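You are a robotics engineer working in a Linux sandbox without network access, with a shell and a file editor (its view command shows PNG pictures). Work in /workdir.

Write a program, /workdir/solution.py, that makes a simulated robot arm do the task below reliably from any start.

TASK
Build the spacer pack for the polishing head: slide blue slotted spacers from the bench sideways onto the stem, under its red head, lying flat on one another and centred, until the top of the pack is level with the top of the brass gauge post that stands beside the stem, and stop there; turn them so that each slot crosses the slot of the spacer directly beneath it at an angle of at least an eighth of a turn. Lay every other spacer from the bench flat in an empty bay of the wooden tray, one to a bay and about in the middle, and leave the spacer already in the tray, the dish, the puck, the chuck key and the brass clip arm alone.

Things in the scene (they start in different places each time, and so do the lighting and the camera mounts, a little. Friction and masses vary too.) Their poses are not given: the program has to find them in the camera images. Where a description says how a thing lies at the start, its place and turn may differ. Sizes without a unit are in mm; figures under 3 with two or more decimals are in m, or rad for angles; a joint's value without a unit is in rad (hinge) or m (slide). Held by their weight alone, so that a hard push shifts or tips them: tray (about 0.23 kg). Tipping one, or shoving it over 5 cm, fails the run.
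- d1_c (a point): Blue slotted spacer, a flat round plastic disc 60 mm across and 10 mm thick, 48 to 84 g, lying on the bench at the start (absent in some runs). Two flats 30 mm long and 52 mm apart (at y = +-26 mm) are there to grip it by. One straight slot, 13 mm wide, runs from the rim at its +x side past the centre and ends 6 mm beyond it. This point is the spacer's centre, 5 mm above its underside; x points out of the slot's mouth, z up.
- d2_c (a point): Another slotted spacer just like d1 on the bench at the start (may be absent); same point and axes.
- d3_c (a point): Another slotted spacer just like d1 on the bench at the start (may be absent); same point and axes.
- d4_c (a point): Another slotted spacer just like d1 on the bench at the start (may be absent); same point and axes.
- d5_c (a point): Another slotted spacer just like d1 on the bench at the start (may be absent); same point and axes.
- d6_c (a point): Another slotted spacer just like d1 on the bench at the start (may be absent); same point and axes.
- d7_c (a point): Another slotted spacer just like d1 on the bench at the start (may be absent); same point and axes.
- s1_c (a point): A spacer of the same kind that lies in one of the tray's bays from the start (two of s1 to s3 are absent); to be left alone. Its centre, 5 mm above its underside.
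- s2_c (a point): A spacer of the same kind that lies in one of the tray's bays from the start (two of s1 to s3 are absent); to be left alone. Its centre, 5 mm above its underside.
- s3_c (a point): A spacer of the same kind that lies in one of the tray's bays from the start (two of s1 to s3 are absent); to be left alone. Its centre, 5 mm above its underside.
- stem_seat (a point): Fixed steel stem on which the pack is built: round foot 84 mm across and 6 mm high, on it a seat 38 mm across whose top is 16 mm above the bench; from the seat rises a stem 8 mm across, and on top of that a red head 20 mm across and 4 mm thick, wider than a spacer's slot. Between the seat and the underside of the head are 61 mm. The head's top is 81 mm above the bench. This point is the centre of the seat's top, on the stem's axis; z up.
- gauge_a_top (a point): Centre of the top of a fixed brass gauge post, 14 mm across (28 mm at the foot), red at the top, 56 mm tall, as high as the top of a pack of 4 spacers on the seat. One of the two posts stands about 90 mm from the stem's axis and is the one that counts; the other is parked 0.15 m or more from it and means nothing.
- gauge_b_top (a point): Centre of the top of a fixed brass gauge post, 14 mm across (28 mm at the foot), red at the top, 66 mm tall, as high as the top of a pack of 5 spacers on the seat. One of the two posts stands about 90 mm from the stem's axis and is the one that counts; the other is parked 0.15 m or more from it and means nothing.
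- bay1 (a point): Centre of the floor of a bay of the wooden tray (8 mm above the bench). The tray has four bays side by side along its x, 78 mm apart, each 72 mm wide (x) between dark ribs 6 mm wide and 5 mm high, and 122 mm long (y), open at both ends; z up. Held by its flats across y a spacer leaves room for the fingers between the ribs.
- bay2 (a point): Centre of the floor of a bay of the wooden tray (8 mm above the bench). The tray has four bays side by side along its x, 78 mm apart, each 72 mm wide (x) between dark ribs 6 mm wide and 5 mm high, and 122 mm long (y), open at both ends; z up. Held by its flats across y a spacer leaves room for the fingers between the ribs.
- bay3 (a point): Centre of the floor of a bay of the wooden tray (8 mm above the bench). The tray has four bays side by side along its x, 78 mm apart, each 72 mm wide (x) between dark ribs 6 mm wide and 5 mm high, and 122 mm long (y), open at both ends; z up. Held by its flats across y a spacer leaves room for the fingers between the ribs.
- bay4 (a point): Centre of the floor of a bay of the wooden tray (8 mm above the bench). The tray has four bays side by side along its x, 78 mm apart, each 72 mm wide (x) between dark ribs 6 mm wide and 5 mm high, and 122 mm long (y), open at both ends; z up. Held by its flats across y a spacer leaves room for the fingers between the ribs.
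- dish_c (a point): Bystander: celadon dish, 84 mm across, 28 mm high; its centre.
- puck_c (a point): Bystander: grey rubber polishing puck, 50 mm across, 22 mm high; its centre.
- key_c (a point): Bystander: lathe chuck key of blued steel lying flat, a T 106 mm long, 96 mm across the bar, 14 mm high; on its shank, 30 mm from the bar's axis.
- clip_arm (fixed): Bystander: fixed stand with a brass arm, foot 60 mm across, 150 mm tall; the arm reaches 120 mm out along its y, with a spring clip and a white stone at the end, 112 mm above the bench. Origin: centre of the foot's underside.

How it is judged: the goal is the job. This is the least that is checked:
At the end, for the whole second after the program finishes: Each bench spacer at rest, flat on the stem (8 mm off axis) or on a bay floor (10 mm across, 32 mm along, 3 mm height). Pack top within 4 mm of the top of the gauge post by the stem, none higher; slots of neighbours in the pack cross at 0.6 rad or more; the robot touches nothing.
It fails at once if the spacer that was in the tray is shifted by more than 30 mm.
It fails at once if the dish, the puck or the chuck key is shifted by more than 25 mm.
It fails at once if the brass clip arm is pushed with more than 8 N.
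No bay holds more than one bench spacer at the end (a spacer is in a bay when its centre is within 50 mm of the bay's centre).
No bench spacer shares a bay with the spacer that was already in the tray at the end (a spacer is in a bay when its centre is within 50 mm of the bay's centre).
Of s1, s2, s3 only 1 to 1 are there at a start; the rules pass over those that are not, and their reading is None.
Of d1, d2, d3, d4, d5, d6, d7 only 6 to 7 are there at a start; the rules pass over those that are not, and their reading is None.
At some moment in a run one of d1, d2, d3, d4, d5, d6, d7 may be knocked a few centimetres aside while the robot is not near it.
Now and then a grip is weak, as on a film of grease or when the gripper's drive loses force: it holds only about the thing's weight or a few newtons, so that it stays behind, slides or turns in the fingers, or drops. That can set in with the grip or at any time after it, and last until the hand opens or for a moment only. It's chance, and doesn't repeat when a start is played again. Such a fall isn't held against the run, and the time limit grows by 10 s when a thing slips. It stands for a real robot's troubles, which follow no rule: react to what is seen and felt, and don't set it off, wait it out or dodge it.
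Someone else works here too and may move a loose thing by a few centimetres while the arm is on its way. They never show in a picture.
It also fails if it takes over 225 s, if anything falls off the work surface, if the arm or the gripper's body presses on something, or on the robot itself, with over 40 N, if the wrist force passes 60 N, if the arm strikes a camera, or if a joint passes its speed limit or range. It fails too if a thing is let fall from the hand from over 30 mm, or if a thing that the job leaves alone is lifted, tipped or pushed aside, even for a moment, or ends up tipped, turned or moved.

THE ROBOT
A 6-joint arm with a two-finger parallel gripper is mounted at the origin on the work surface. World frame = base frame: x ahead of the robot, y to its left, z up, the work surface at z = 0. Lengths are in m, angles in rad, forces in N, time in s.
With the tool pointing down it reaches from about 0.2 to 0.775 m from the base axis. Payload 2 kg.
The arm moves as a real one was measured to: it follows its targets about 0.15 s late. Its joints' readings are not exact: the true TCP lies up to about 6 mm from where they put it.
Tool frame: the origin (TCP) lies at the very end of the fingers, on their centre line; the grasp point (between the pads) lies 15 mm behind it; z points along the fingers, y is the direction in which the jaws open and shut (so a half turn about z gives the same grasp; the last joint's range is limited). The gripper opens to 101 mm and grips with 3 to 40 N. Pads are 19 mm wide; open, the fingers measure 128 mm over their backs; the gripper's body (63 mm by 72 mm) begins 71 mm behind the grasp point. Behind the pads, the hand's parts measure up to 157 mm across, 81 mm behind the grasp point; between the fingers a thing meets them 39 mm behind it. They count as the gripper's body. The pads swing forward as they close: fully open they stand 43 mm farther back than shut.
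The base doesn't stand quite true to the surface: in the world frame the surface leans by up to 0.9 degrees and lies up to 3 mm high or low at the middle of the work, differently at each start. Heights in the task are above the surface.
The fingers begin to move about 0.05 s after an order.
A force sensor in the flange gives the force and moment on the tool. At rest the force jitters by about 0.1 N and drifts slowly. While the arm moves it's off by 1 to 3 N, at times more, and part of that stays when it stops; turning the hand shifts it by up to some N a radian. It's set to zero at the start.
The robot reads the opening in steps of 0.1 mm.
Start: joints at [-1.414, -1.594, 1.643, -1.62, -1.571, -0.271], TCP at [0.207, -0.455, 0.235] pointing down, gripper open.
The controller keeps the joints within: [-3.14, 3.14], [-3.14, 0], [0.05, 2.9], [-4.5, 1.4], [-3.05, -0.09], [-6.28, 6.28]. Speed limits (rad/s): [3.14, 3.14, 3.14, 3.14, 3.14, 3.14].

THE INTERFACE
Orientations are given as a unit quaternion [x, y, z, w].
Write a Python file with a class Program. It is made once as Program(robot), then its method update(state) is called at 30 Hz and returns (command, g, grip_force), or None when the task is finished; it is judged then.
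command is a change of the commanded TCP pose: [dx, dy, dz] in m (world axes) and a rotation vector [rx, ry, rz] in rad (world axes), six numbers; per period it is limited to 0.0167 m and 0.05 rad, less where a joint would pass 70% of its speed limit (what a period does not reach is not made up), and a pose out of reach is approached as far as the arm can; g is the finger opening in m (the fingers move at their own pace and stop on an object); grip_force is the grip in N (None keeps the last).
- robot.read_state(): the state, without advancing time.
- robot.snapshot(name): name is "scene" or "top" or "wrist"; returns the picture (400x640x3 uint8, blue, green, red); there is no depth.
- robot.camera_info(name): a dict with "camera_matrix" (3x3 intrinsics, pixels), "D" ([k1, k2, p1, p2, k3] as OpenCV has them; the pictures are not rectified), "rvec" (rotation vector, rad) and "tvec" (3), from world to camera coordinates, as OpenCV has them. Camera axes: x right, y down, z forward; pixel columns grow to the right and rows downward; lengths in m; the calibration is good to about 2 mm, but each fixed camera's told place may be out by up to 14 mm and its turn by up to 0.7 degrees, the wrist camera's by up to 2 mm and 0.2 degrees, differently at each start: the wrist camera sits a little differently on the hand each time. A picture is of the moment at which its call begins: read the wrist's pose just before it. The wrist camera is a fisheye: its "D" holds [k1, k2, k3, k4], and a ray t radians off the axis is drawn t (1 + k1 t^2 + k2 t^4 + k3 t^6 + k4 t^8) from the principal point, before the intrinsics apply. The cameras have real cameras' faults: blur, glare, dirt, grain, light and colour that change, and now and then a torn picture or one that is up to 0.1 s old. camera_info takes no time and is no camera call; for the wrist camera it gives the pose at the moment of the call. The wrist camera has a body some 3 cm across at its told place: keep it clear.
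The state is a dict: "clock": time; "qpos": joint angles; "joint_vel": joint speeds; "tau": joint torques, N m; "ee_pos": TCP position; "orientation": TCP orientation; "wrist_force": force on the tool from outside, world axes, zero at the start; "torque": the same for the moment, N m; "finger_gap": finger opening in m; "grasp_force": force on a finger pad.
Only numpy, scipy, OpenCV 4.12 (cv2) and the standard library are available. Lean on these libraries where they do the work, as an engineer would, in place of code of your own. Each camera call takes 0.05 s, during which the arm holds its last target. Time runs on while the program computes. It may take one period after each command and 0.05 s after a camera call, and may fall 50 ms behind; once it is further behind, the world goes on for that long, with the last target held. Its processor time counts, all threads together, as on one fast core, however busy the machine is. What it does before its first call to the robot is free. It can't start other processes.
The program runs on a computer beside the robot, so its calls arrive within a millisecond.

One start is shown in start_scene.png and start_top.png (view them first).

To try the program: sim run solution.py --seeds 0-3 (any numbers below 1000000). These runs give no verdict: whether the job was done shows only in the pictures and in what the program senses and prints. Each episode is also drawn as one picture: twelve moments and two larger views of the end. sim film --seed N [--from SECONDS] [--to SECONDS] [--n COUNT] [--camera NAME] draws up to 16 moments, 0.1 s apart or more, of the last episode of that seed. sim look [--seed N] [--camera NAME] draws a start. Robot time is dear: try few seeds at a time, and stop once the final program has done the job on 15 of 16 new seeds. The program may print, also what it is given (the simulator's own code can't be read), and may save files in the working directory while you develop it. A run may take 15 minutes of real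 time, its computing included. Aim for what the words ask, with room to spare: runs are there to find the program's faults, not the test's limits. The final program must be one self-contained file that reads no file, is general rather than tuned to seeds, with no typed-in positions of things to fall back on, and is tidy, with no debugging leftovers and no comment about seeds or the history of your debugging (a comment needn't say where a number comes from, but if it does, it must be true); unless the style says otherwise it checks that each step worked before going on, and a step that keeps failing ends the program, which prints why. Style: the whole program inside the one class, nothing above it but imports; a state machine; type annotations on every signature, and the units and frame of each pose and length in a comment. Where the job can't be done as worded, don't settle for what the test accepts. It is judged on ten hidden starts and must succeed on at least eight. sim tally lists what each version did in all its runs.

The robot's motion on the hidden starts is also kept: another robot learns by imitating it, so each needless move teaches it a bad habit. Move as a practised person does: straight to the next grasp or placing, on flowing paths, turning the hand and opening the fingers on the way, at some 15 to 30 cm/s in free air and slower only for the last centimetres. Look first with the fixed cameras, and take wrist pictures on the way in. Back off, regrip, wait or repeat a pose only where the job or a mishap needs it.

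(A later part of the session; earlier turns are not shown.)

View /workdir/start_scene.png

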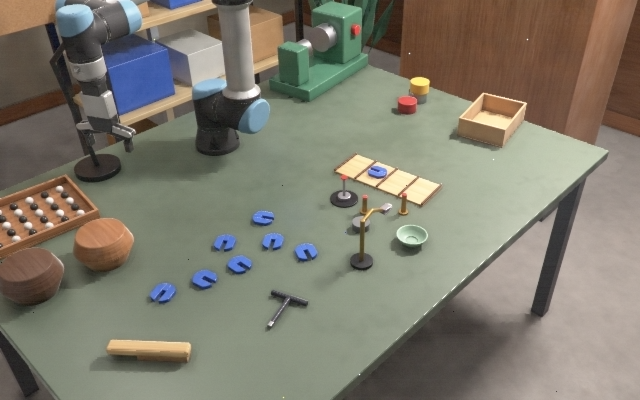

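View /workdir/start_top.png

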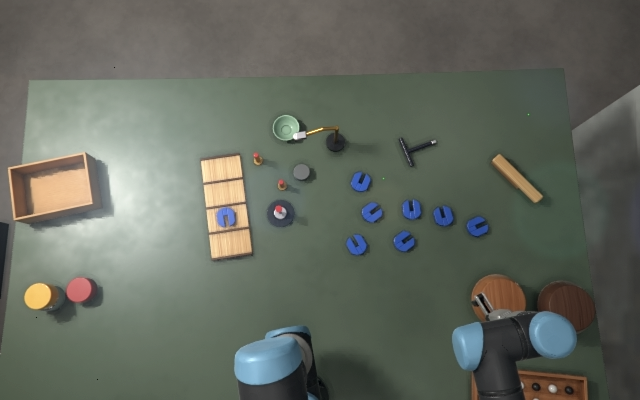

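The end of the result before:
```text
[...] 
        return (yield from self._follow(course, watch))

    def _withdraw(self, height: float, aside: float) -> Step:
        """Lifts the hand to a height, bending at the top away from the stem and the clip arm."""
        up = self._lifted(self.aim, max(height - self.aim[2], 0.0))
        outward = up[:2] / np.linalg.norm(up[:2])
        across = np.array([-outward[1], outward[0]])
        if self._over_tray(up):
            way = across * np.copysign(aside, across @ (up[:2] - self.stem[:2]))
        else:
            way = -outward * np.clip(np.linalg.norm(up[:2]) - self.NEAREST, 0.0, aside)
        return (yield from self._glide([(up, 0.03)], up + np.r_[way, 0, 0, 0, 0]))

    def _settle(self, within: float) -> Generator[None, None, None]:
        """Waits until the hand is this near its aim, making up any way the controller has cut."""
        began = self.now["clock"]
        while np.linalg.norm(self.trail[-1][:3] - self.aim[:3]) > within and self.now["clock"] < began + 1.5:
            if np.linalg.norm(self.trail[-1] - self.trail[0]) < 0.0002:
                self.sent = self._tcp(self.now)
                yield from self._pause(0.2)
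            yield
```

```bash
cd /workdir && md5sum solution.py && sim tally | tail -n 40
```

```text
a6a55e832a2598cba85f180debb6865e  solution.py
versions 1-15: 53 runs
version 16, dev/dbg.py: 2 runs, on seeds 204-205; peak wrist force 20 N, highest fall 0 mm, largest shift of a thing to be left alone 0 mm
version 17, solution.py: 4 runs, on seeds 1000-1003; peak wrist force 66 N, highest fall 0 mm, largest shift of a thing to be left alone 0 mm
version 18, dev/dbg.py: 1 runs, on seeds 1002; peak wrist force 62 N, highest fall 0 mm, largest shift of a thing to be left alone 0 mm
version 19, dev/dbg.py: 1 runs, on seeds 1002; peak wrist force 0 N, highest fall 0 mm, largest shift of a thing to be left alone 0 mm
version 20, dev/dbg.py: 1 runs, on seeds 1002; peak wrist force 1 N, highest fall 0 mm, largest shift of a thing to be left alone 0 mm
version 21, dev/dbg.py: 3 runs, on seeds 206-207,1002; peak wrist force 15 N, highest fall 0 mm, largest shift of a thing to be left alone 0 mm
version 22, solution.py: 4 runs, on seeds 1004-1007; peak wrist force 18 N, highest fall 0 mm, largest shift of a thing to be left alone 0 mm
version 23, dev/dbg.py: 1 runs, on seeds 1007; peak wrist force 13 N, highest fall 0 mm, largest shift of a thing to be left alone 0 mm
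version 24, solution.py: 4 runs, on seeds 1008-1011; peak wrist force 13 N, highest fall 0 mm, largest shift of a thing to be left alone 0 mm
version 25, dev/dbg.py: 2 runs, on seeds 1008-1009; peak wrist force 15 N, highest fall 0 mm, largest shift of a thing to be left alone 0 mm
version 26, dev/dbg.py: 2 runs, on seeds 208,1009; peak wrist force 17 N, highest fall 3 mm, largest shift of a thing to be left alone 0 mm
version 27, solution.py as it stands: 16 runs, on seeds 1012-1027; peak wrist force 20 N, highest fall 35 mm, largest shift of a thing to be left alone 0 mm
```

```bash
cd /workdir && sim tally --help 2>&1 | head -20; sim --help 2>&1 | head -30; sim film --seed 1020 --from 6.5 --to 14 --n 16 --camera wrist; sim film --seed 1020 --from 6.5 --to 14 --n 16 --camera scene
```

```text
usage: sim tally [-h] [program]

positional arguments:
  program

options:
  -h, --help  show this help message and exit
usage: sim [-h] {run,look,film,tally} ...

positional arguments:
  {run,look,film,tally}

options:
  -h, --help            show this help message and exit
picture: /workdir/pics/part_7_1020.png
picture: /workdir/pics/part_8_1020.png
```

View /workdir/pics/part_7_1020.png

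View /workdir/pics/part_8_1020.png

```bash
cd /workdir && sim tally solution.py
```

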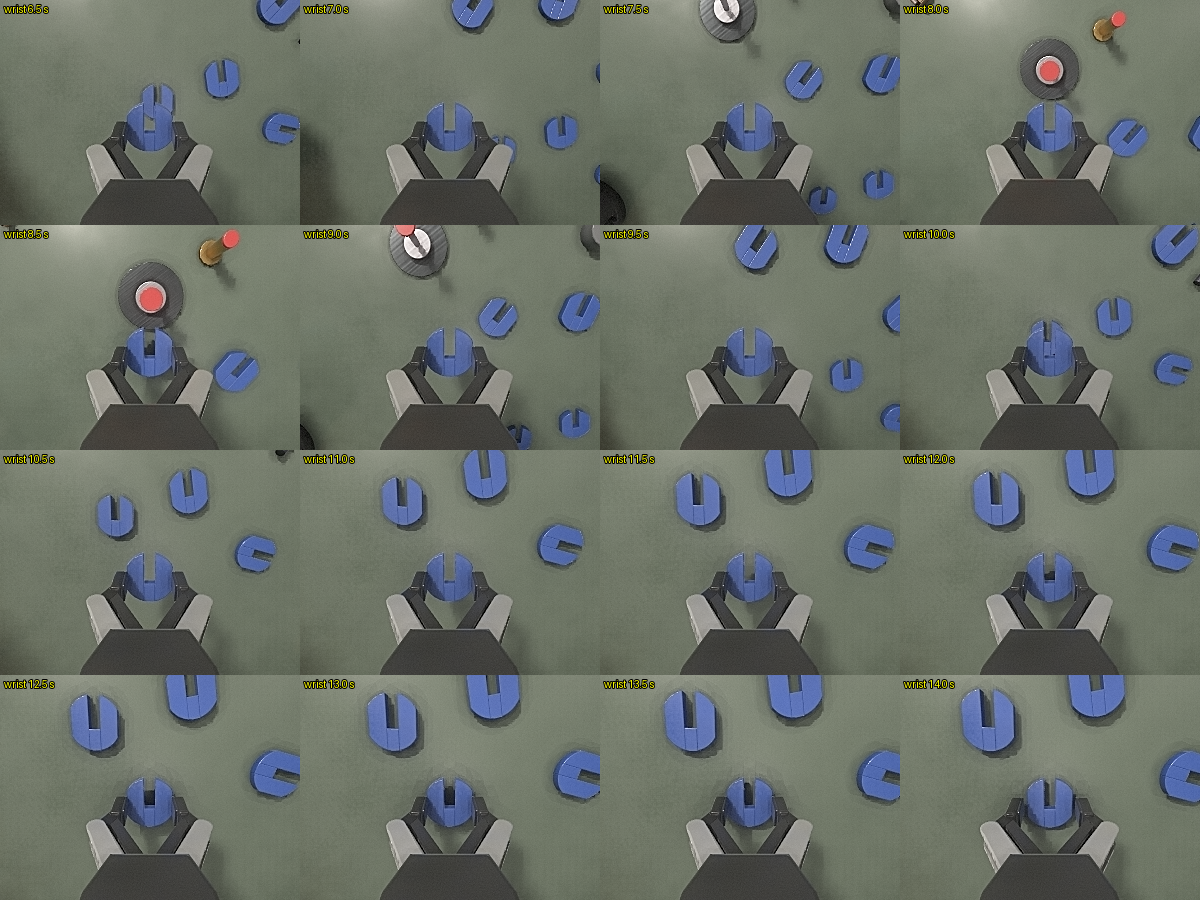

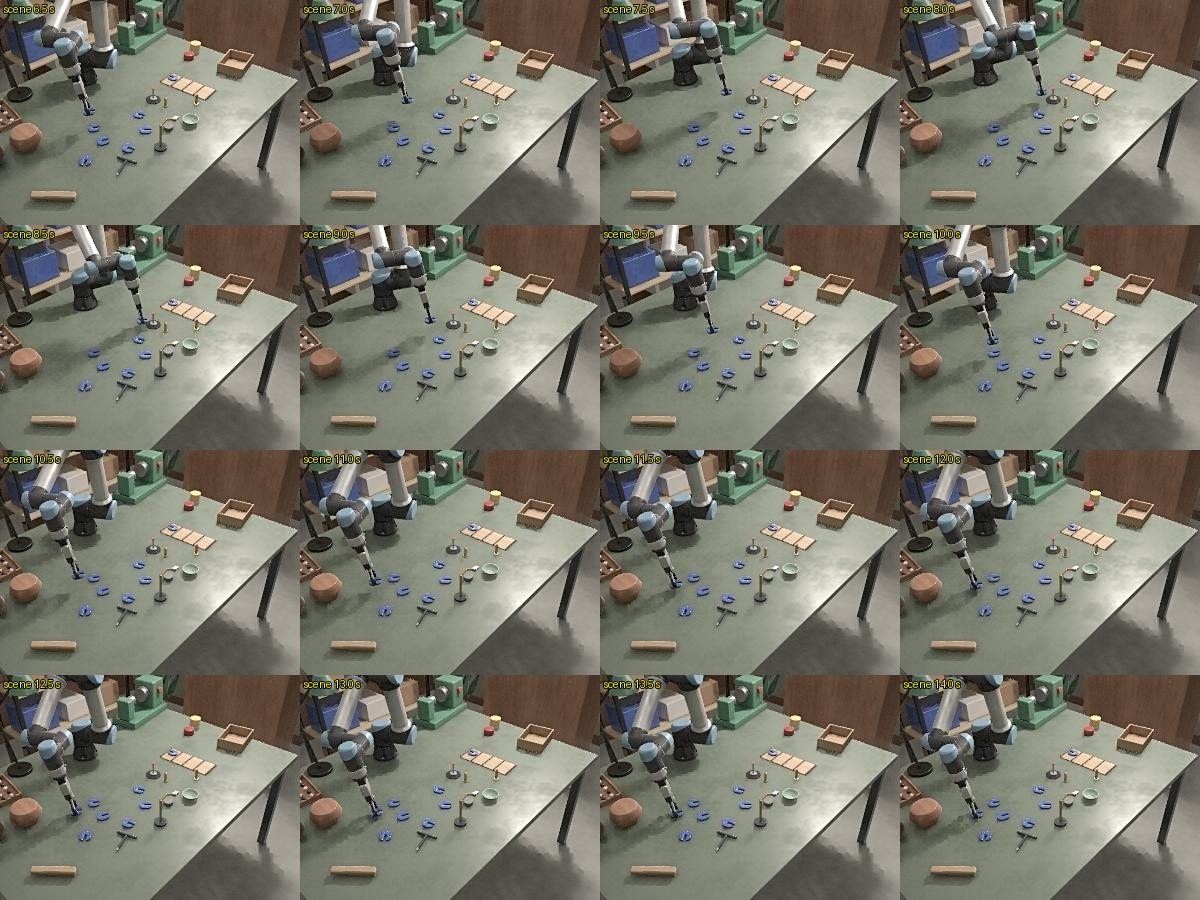

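```text
versions 1-15: 53 runs
version 16, dev/dbg.py: 2 runs, on seeds 204-205; peak wrist force 20 N, highest fall 0 mm, largest shift of a thing to be left alone 0 mm
version 17, solution.py: 4 runs, on seeds 1000-1003; peak wrist force 66 N, highest fall 0 mm, largest shift of a thing to be left alone 0 mm
version 18, dev/dbg.py: 1 runs, on seeds 1002; peak wrist force 62 N, highest fall 0 mm, largest shift of a thing to be left alone 0 mm
version 19, dev/dbg.py: 1 runs, on seeds 1002; peak wrist force 0 N, highest fall 0 mm, largest shift of a thing to be left alone 0 mm
version 20, dev/dbg.py: 1 runs, on seeds 1002; peak wrist force 1 N, highest fall 0 mm, largest shift of a thing to be left alone 0 mm
version 21, dev/dbg.py: 3 runs, on seeds 206-207,1002; peak wrist force 15 N, highest fall 0 mm, largest shift of a thing to be left alone 0 mm
version 22, solution.py: 4 runs, on seeds 1004-1007; peak wrist force 18 N, highest fall 0 mm, largest shift of a thing to be left alone 0 mm
version 23, dev/dbg.py: 1 runs, on seeds 1007; peak wrist force 13 N, highest fall 0 mm, largest shift of a thing to be left alone 0 mm
version 24, solution.py: 4 runs, on seeds 1008-1011; peak wrist force 13 N, highest fall 0 mm, largest shift of a thing to be left alone 0 mm
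version 25, dev/dbg.py: 2 runs, on seeds 1008-1009; peak wrist force 15 N, highest fall 0 mm, largest shift of a thing to be left alone 0 mm
version 26, dev/dbg.py: 2 runs, on seeds 208,1009; peak wrist force 17 N, highest fall 3 mm, largest shift of a thing to be left alone 0 mm
version 27, solution.py as it stands: 16 runs, on seeds 1012-1027; peak wrist force 20 N, highest fall 35 mm, largest shift of a thing to be left alone 0 mm
```

```bash
cd /tmp/bash_jobs.$UID && grep -l "seed 1012" */stdout | xargs -I{} cat {} | head -40; echo ----; grep -h "peaks" */stdout | grep -o "'[a-zA-Z_]*':" | sort | uniq -c; grep -h "highest fall" */stdout | sort -u | cut -c1-200
```

```text
----
```

```bash
cd /workdir && ls /tmp/bash_jobs.* | tail -3; for a in "1024 20.2" "1025 13.9" "1025 29.4" "1026 13.8" "1027 44.5" "1023 40.8" "1023 42.9"; do set -- $a; f=$(python3 -c "print(round($2-0.9,1))"); t=$(python3 -c "print(round($2+0.5,1))"); sim film --seed $1 --from $f --to $t --n 8 --camera wrist; done; ls pics | grep -E "film_.*_101[235]"
```

```text
510e15b1df18
picture: /workdir/pics/part_9_1024.png
picture: /workdir/pics/part_10_1025.png
picture: /workdir/pics/part_11_1025.png
picture: /workdir/pics/part_12_1026.png
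picture: /workdir/pics/part_13_1027.png
picture: /workdir/pics/part_14_1023.png
picture: /workdir/pics/part_15_1023.png
film_82_1012.png
film_82_1013.png
film_82_1015.png
```

```bash
cd /workdir && python3 -c "
import cv2, numpy as np
rows=[]
for n in ['9_1024','10_1025','11_1025','12_1026','13_1027','14_1023','15_1023']:
    im=cv2.imread(f'pics/part_{n}.png'); print(im.shape)
    h,w=im.shape[:2]
    t=[im[r*h//2:(r+1)*h//2, c*w//4+40:(c+1)*w//4-40] for r in range(2) for c in range(4)]
    row=np.hstack(t); cv2.putText(row,n,(5,40),0,0.7,(0,0,255),2); rows.append(row)
cv2.imwrite('pics/m1.png',np.vstack(rows))"
```

View /workdir/pics/m1.png

```text
(900, 1200, 3)
(900, 1200, 3)
(900, 1200, 3)
(900, 1200, 3)
(900, 1200, 3)
(900, 1200, 3)
(900, 1200, 3)
```

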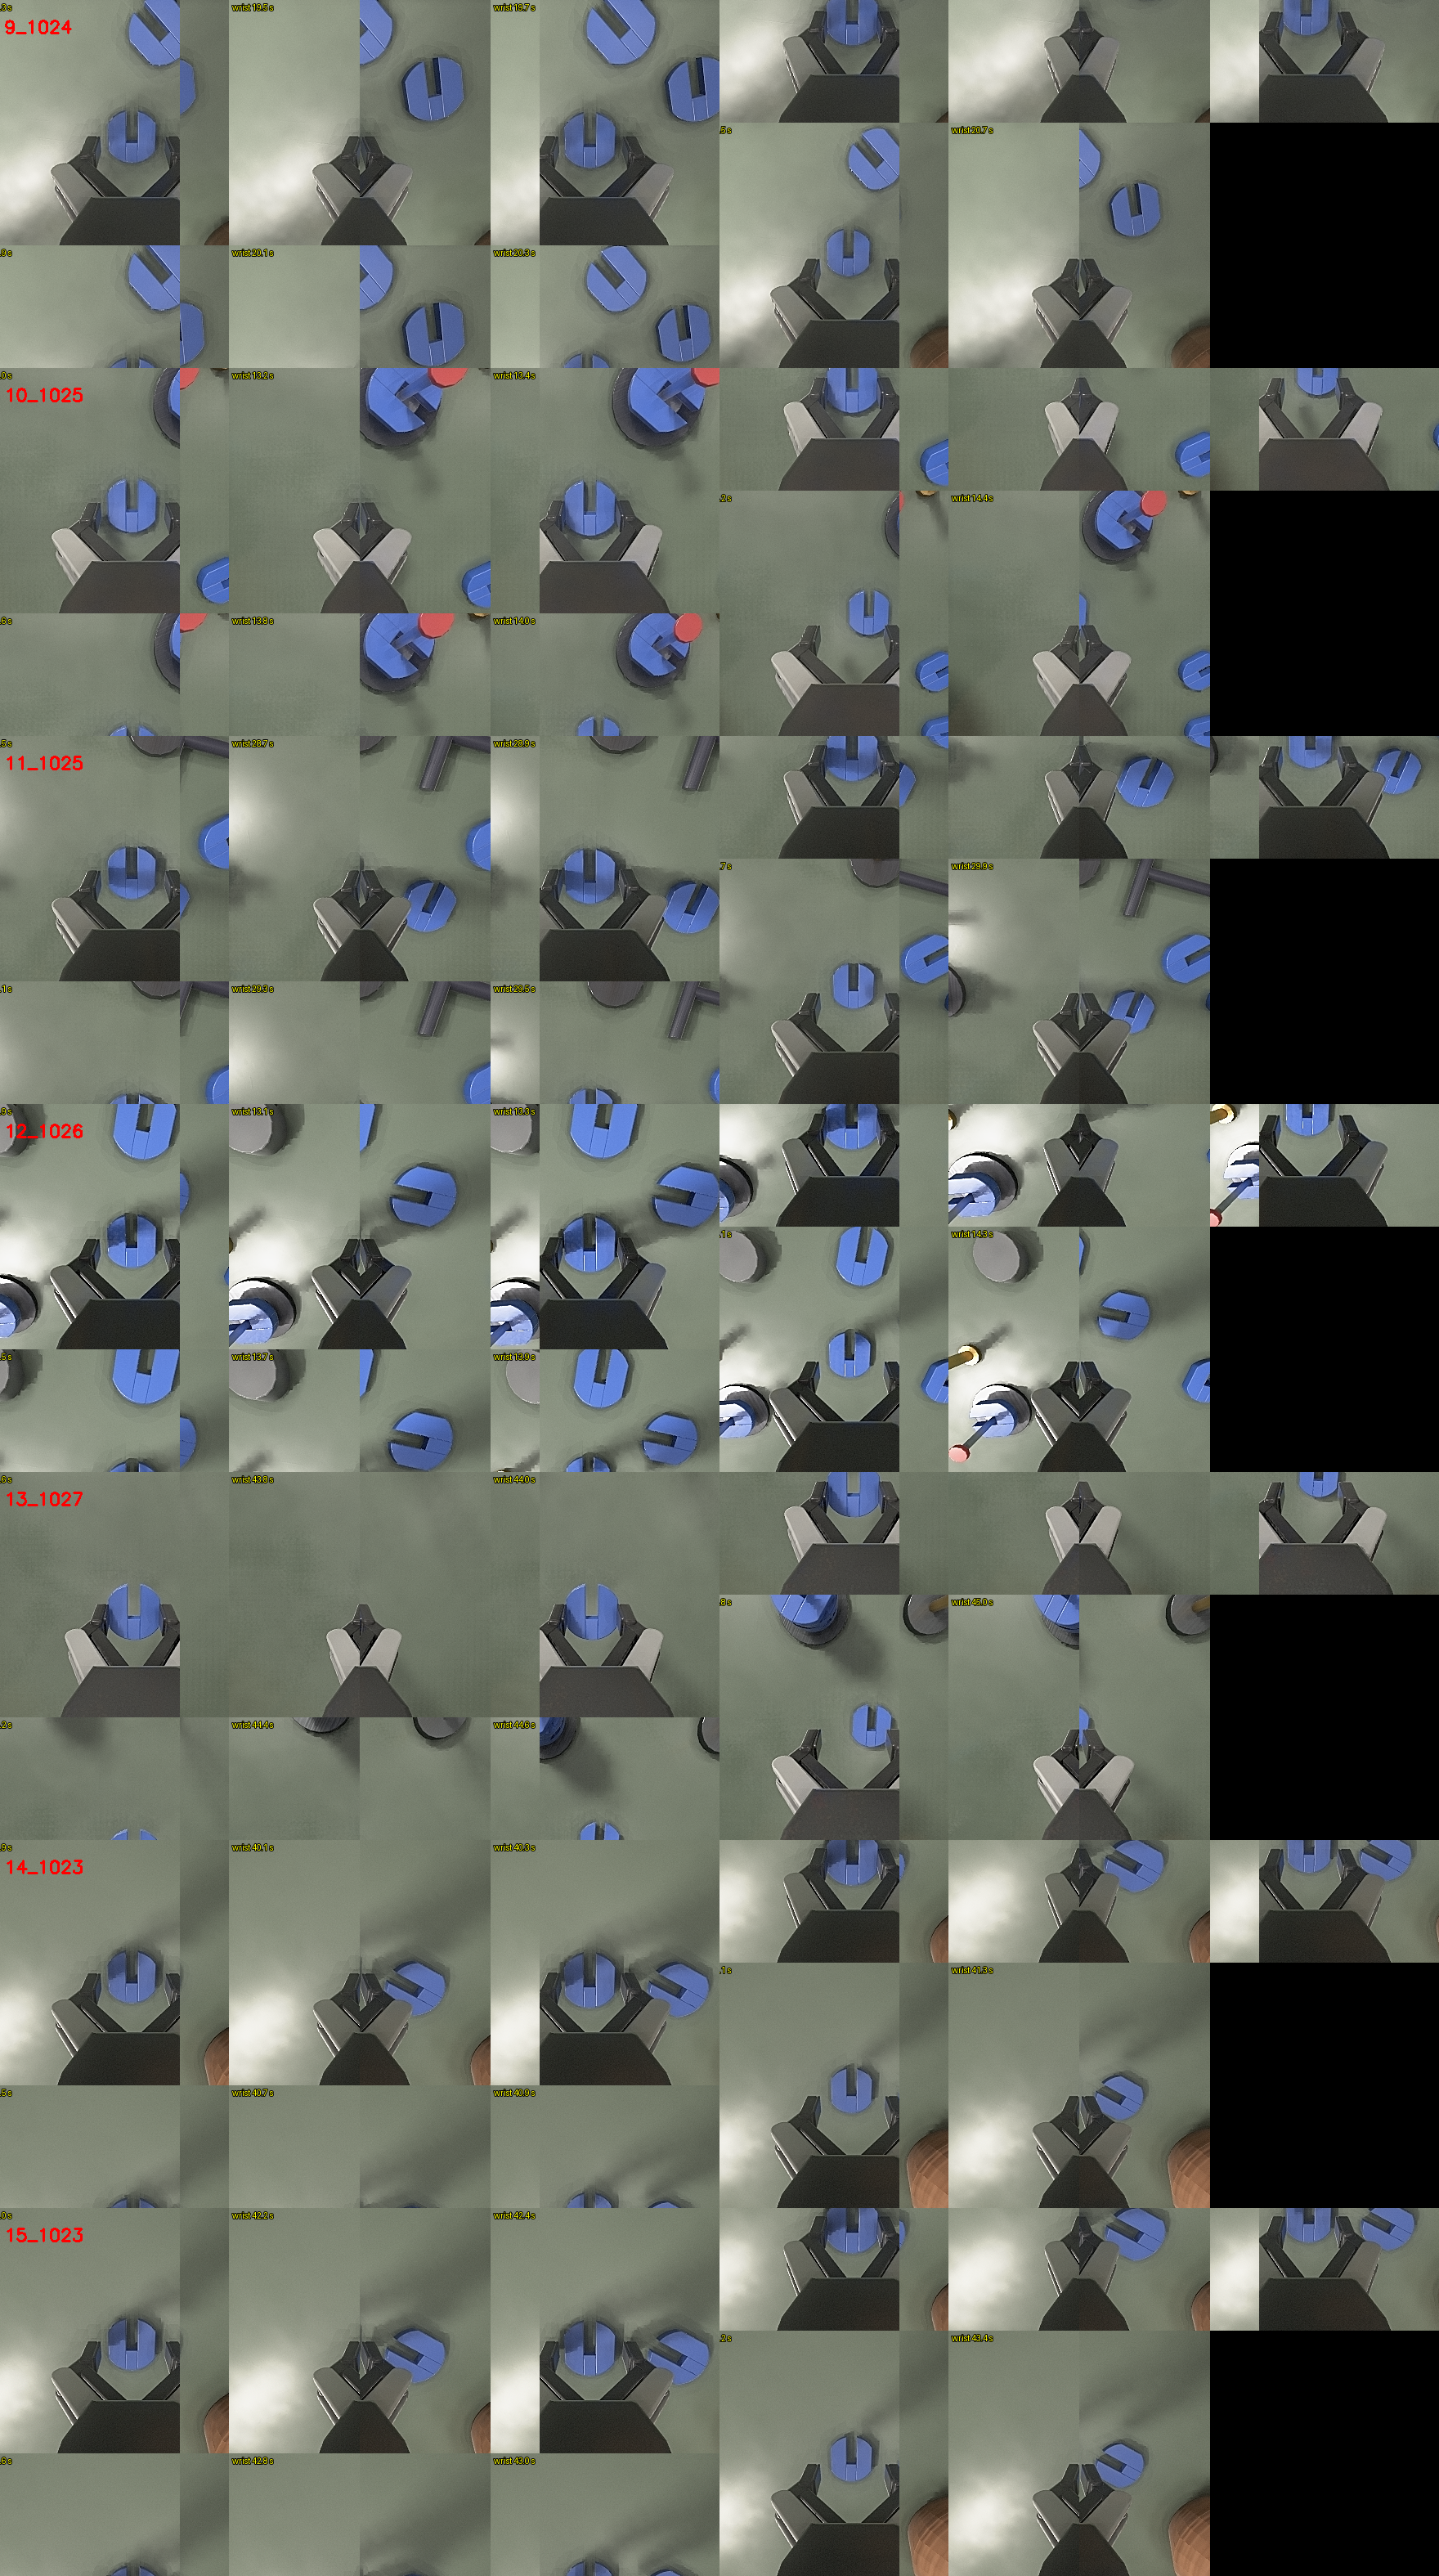

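```bash
cd /workdir && sim film --seed 1027 --from 43.2 --to 44.7 --n 16 --camera wrist; sim film --seed 1027 --from 43.2 --to 44.7 --n 16 --camera scene
```

```text
picture: /workdir/pics/part_16_1027.png
picture: /workdir/pics/part_17_1027.png
```

View /workdir/pics/part_16_1027.png

View /workdir/pics/part_17_1027.png

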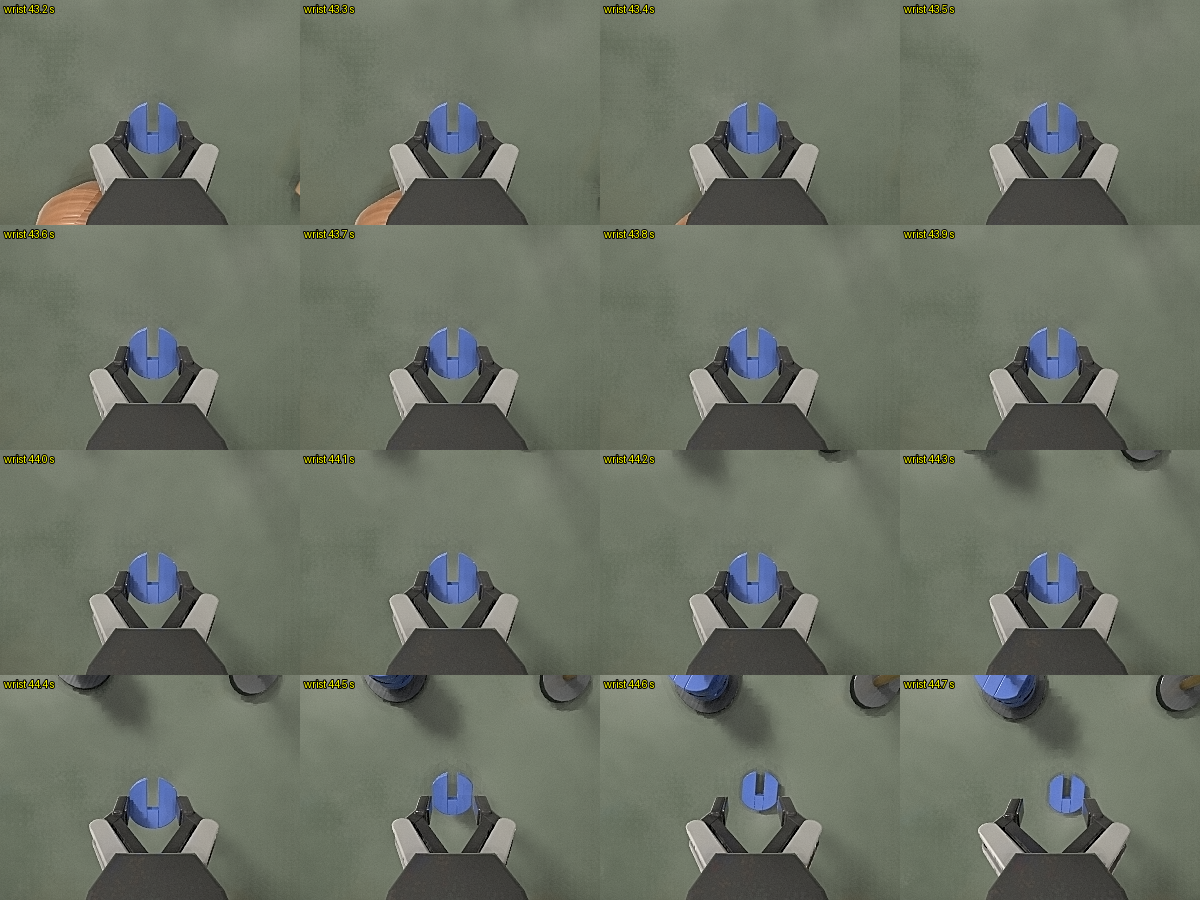

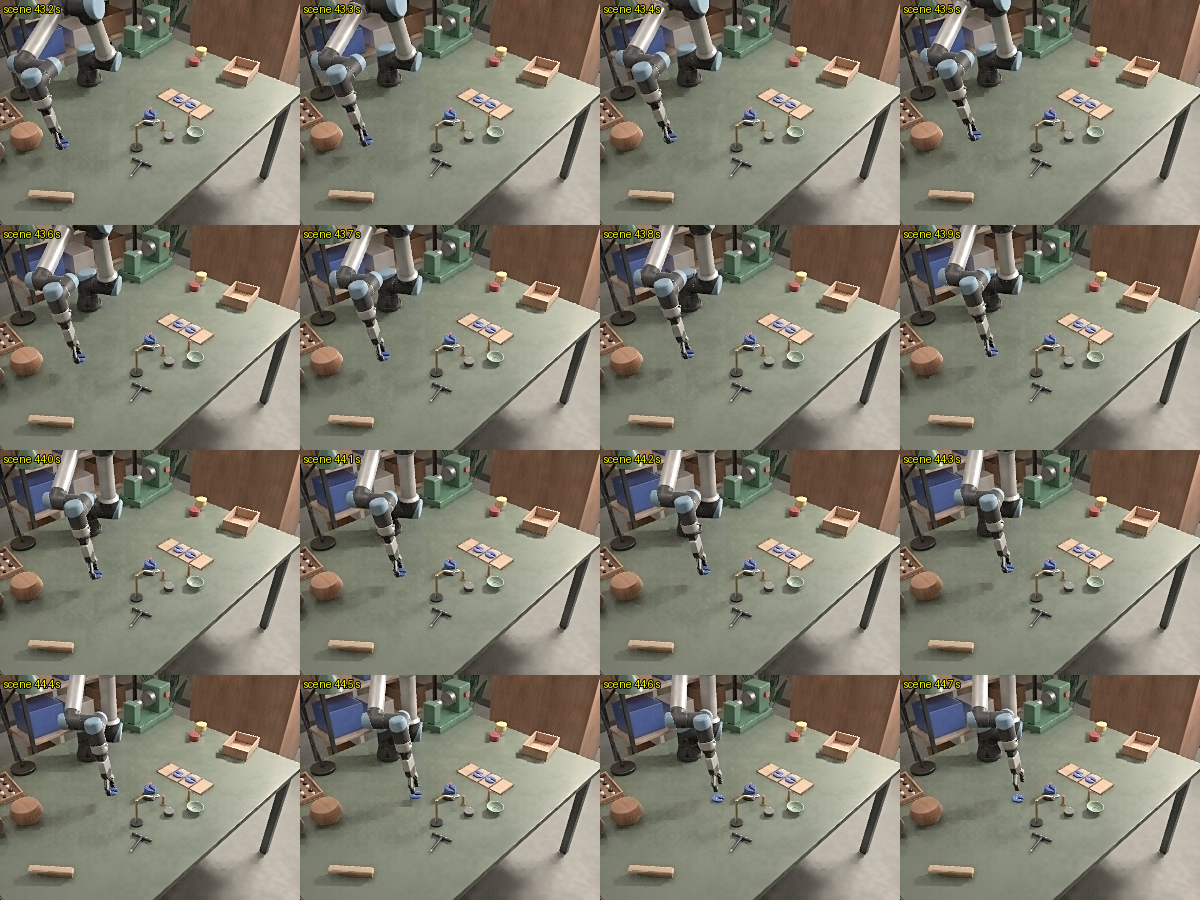

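```bash
cd /workdir && cat > dev/strip.py <<'EOF'
import subprocess, sys, cv2, numpy as np
seed, end = sys.argv[1], float(sys.argv[2])
tiles=[]; t=2.0
while t+6.0 <= end:
    out=subprocess.run(['sim','film','--seed',seed,'--from',f'{t:.1f}','--to',f'{t+6.0:.1f}','--n','16','--camera','wrist'],capture_output=True,text=True).stdout
    if 'picture' not in out: break
    im=cv2.imread(out.split()[-1])
    for k in range(16):
        r,c=divmod(k,4)
        x=im[r*225+60:r*225+190,c*300+90:c*300+210].copy()
        cv2.putText(x,f'{t+0.4*k:.1f}',(2,125),0,0.45,(0,255,255),1); tiles.append(x)
    t+=6.4
cv2.imwrite(f'pics/strip{seed}.png',np.vstack([np.hstack(tiles[i:i+16]) for i in range(0,len(tiles),16)]))
EOF
for s in 1012 1013 1015; do python3 dev/strip.py $s 64; done; ls -la pics/strip*
```

```text
-rw-r--r-- 1 agent agent 4317412 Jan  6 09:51 pics/strip1013.png
-rw-r--r-- 1 agent agent 4315845 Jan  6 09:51 pics/strip1015.png
Traceback (most recent call last):
  File "/workdir/dev/strip.py", line 11, in <module>
    cv2.putText(x,f'{t+0.4*k:.1f}',(2,125),0,0.45,(0,255,255),1); tiles.append(x)
    ~~~~~~~~~~~^^^^^^^^^^^^^^^^^^^^^^^^^^^^^^^^^^^^^^^^^^^^^^^^^
cv2.error: OpenCV(4.12.0) :-1: error: (-5:Bad argument) in function 'putText'
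> Overload resolution failed:
>  - Layout of the output array img is incompatible with cv::Mat
>  - Expected Ptr<cv::UMat> for argument 'img'
```

```bash
cd /workdir && python3 dev/strip.py 1012 53; ls -la pics/strip*
```

View /workdir/pics/strip1013.png

View /workdir/pics/strip1015.png

```text
-rw-r--r-- 1 agent agent 3933860 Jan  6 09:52 pics/strip1012.png
-rw-r--r-- 1 agent agent 4317412 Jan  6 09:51 pics/strip1013.png
-rw-r--r-- 1 agent agent 4315845 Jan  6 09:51 pics/strip1015.png
```

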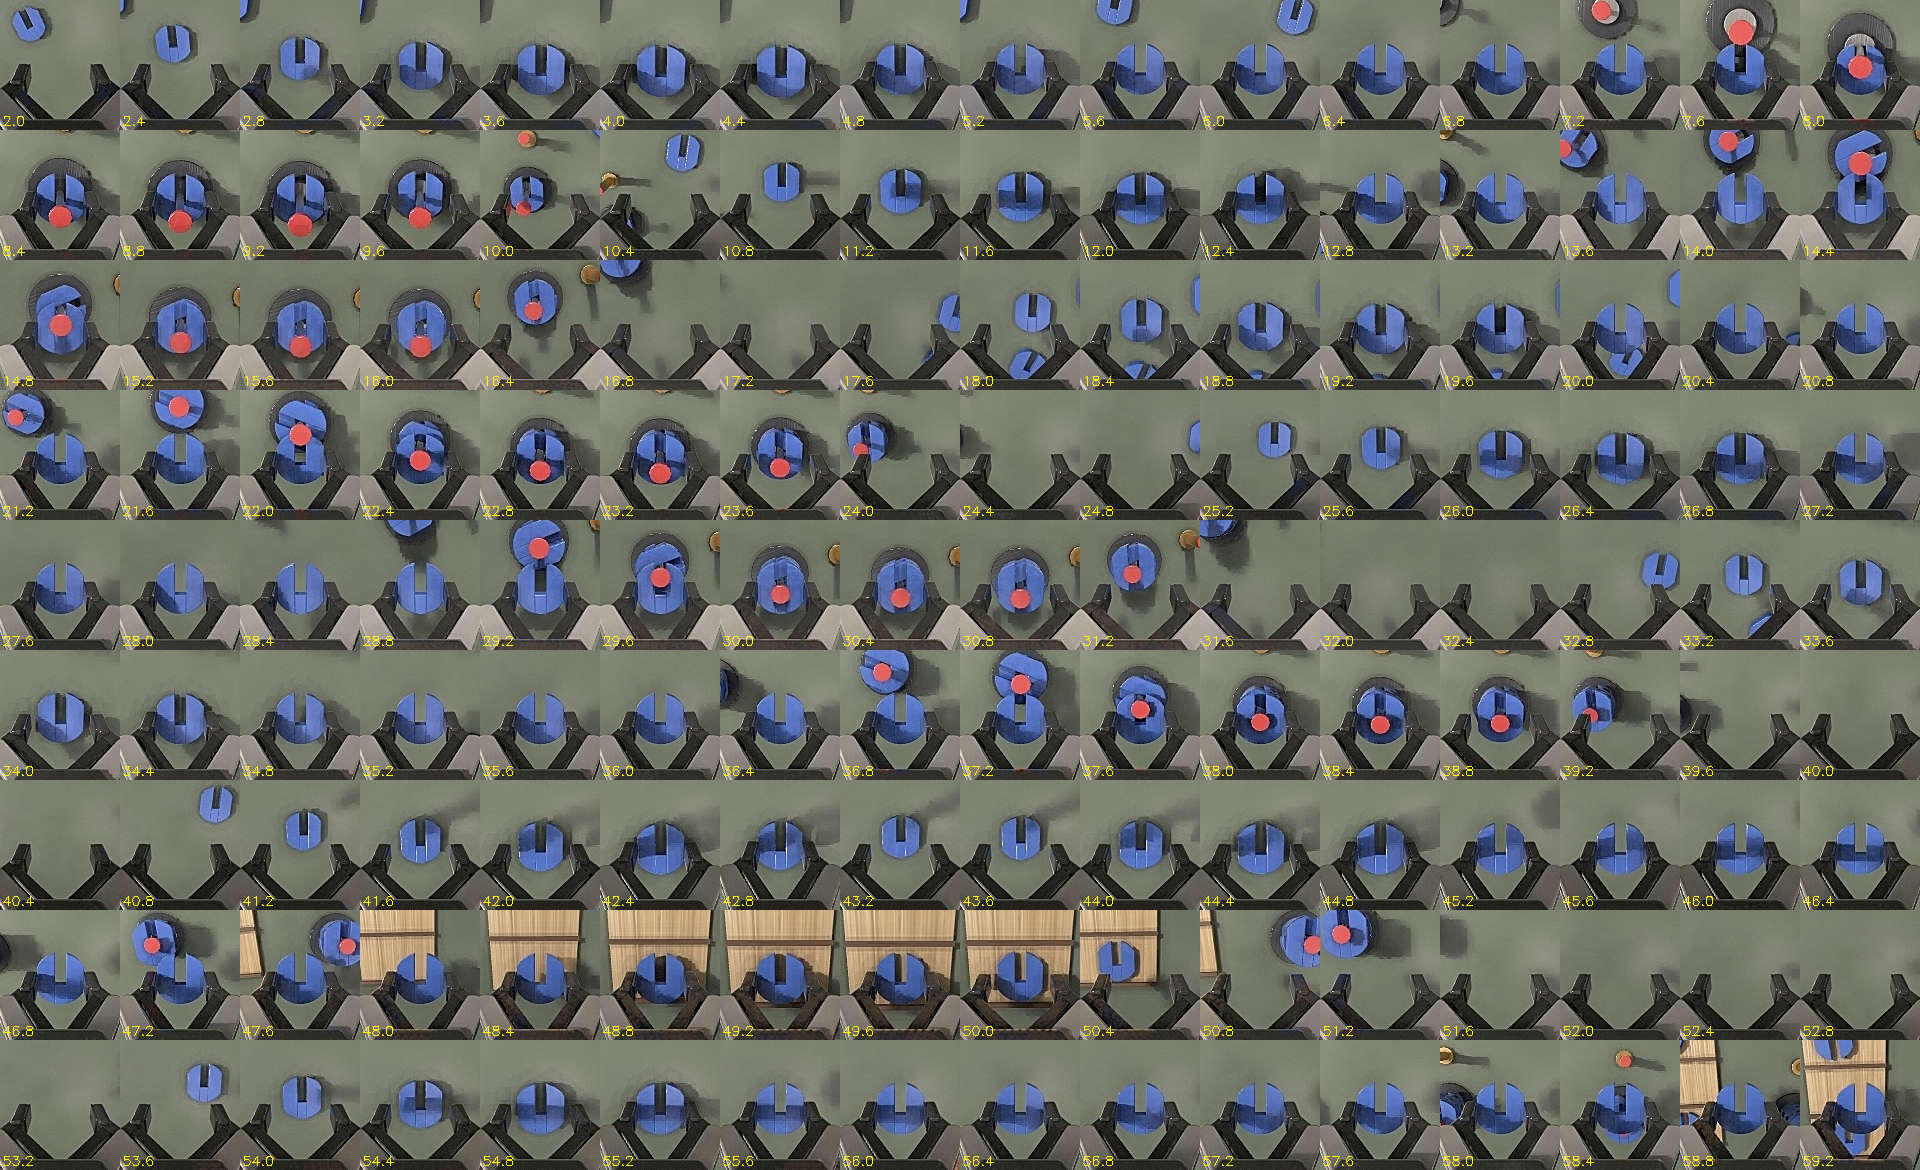

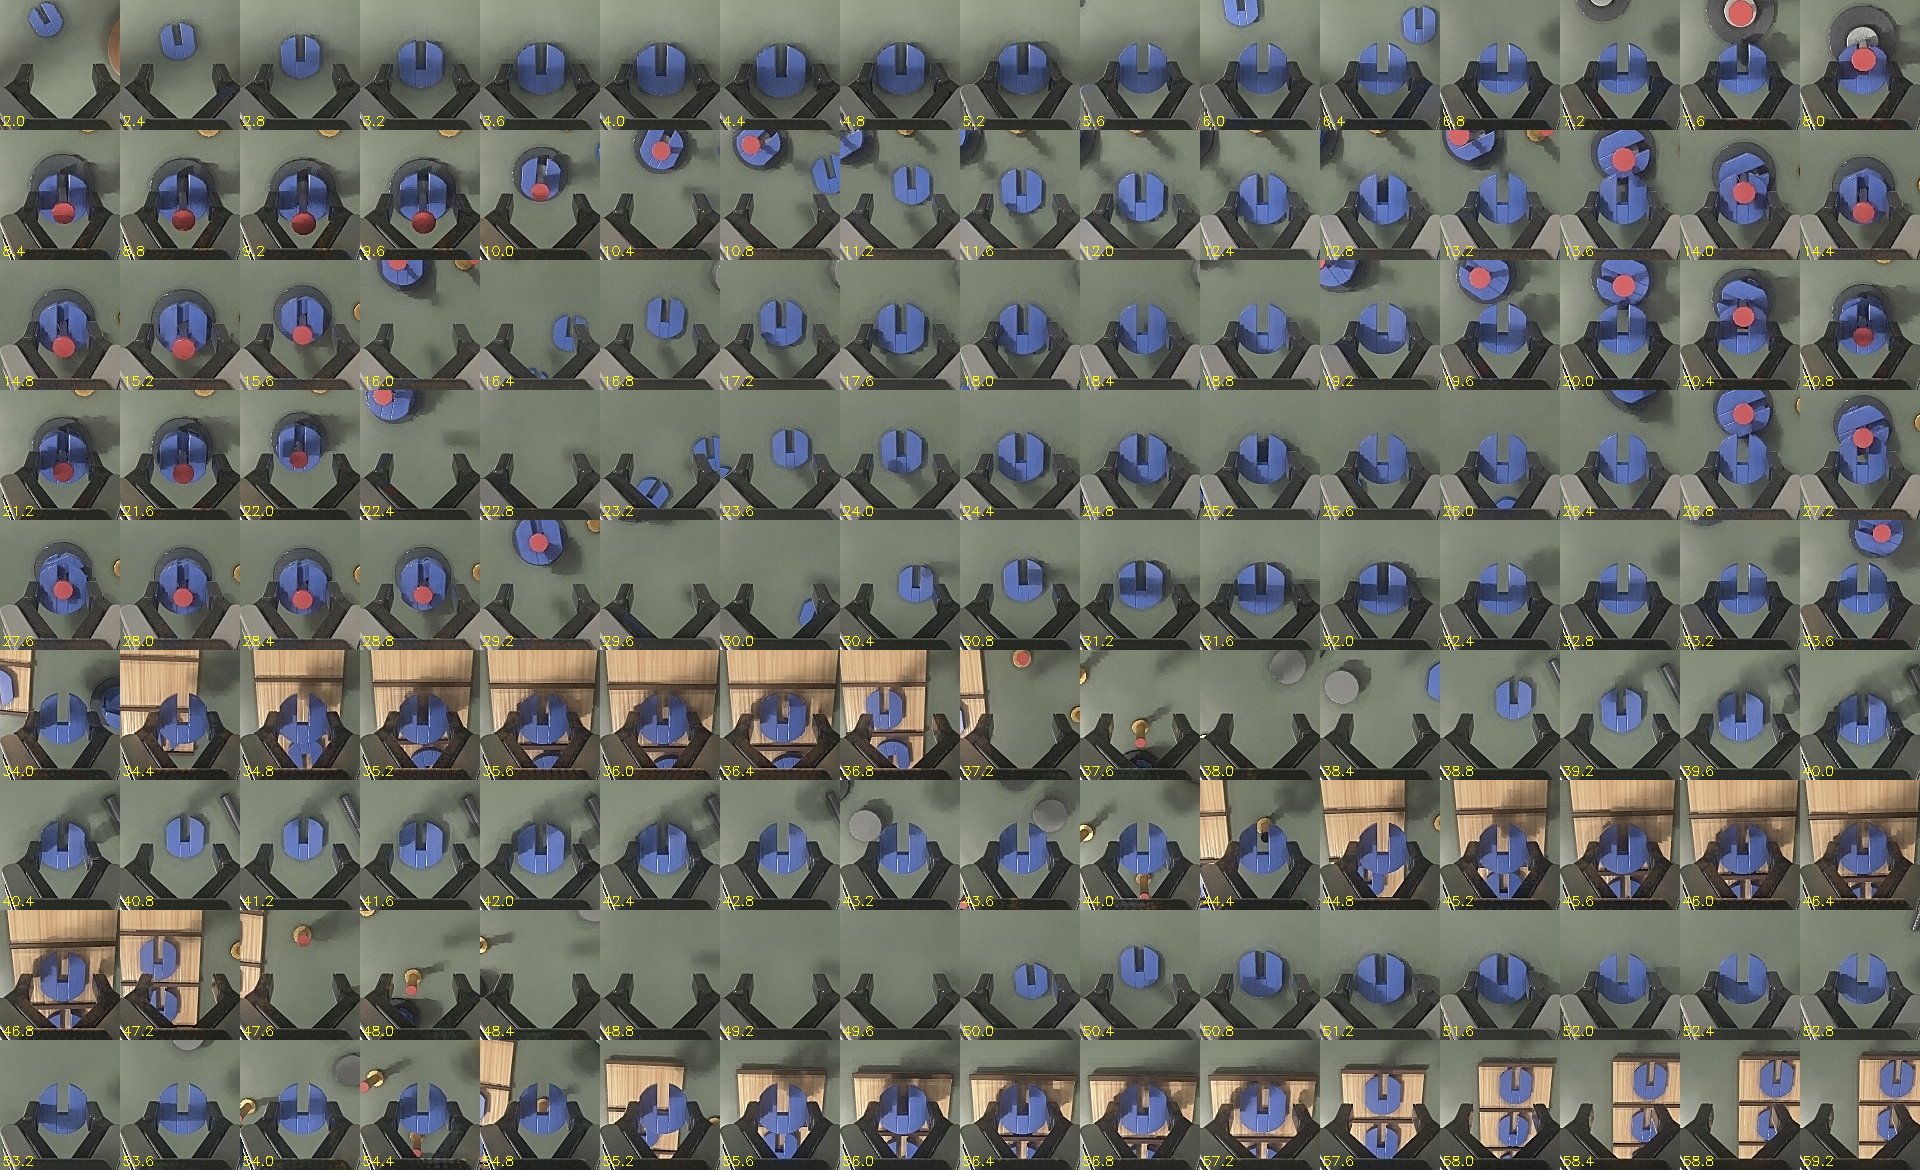

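View /workdir/pics/strip1012.png

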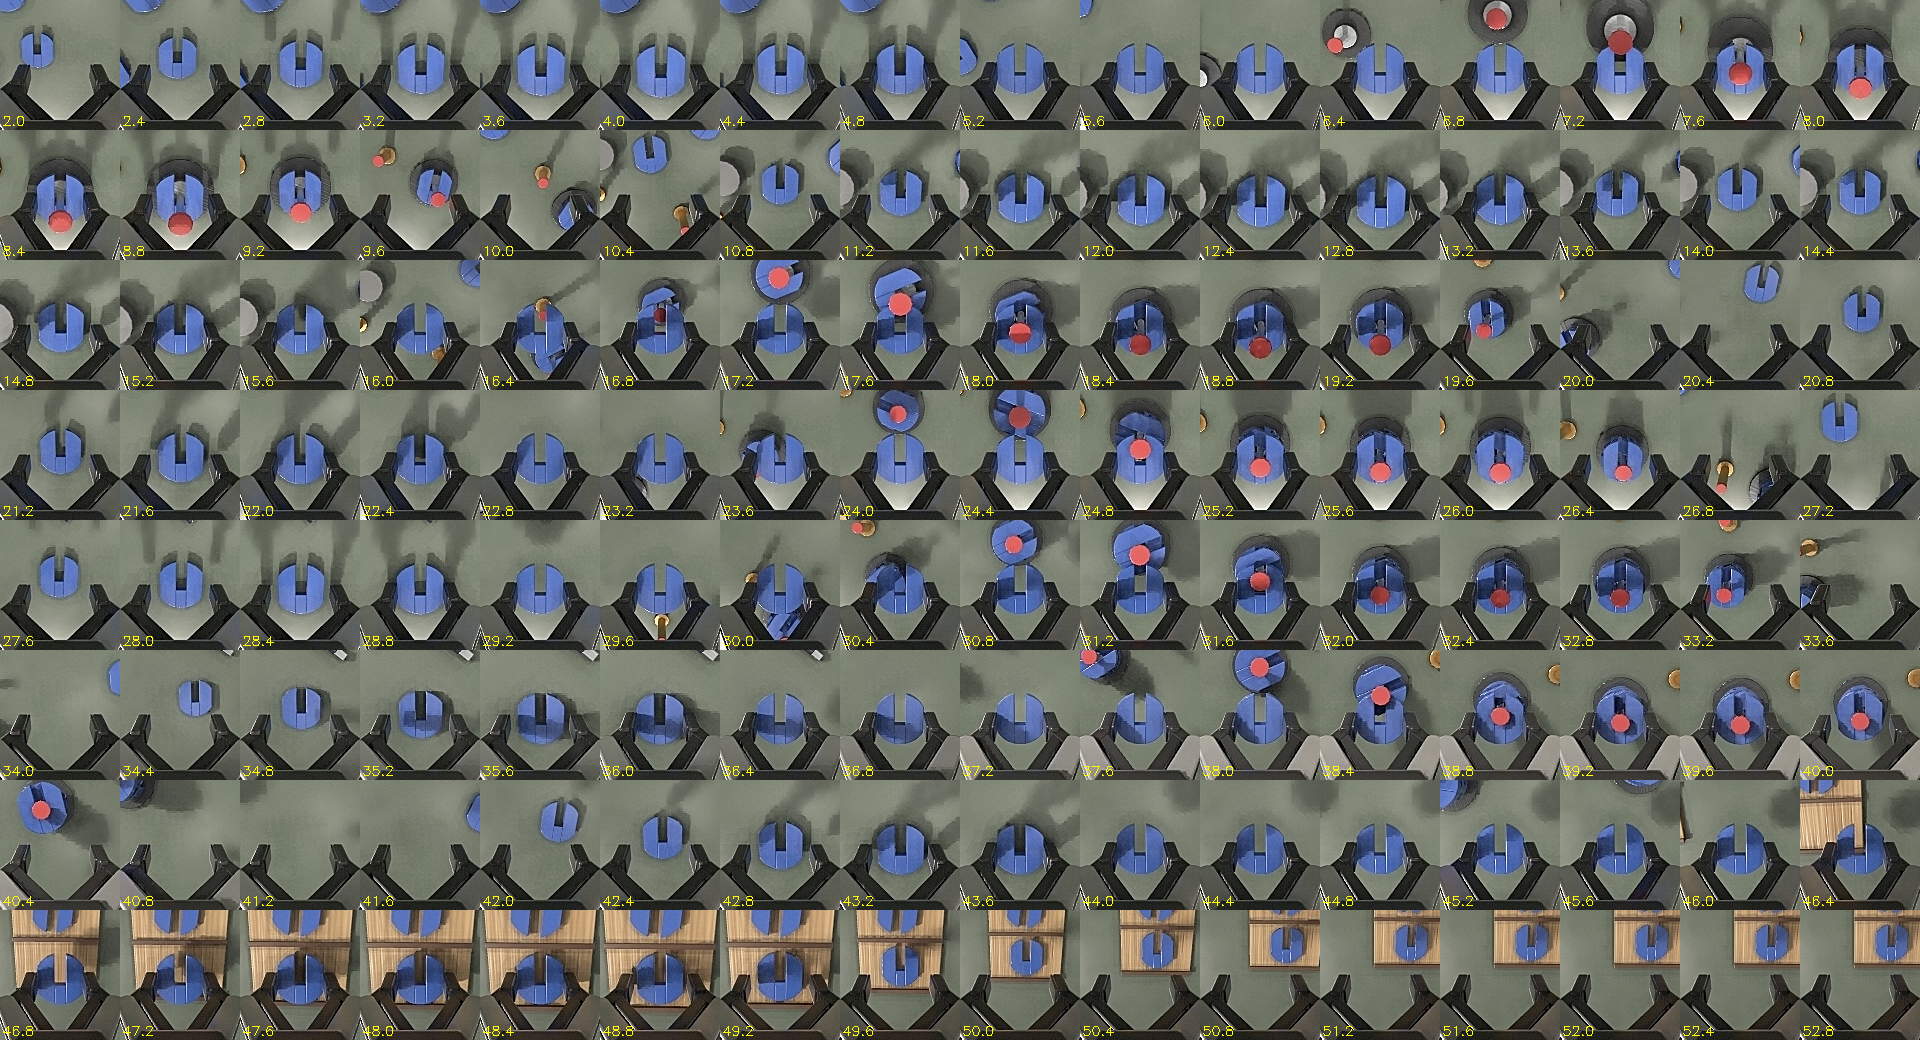

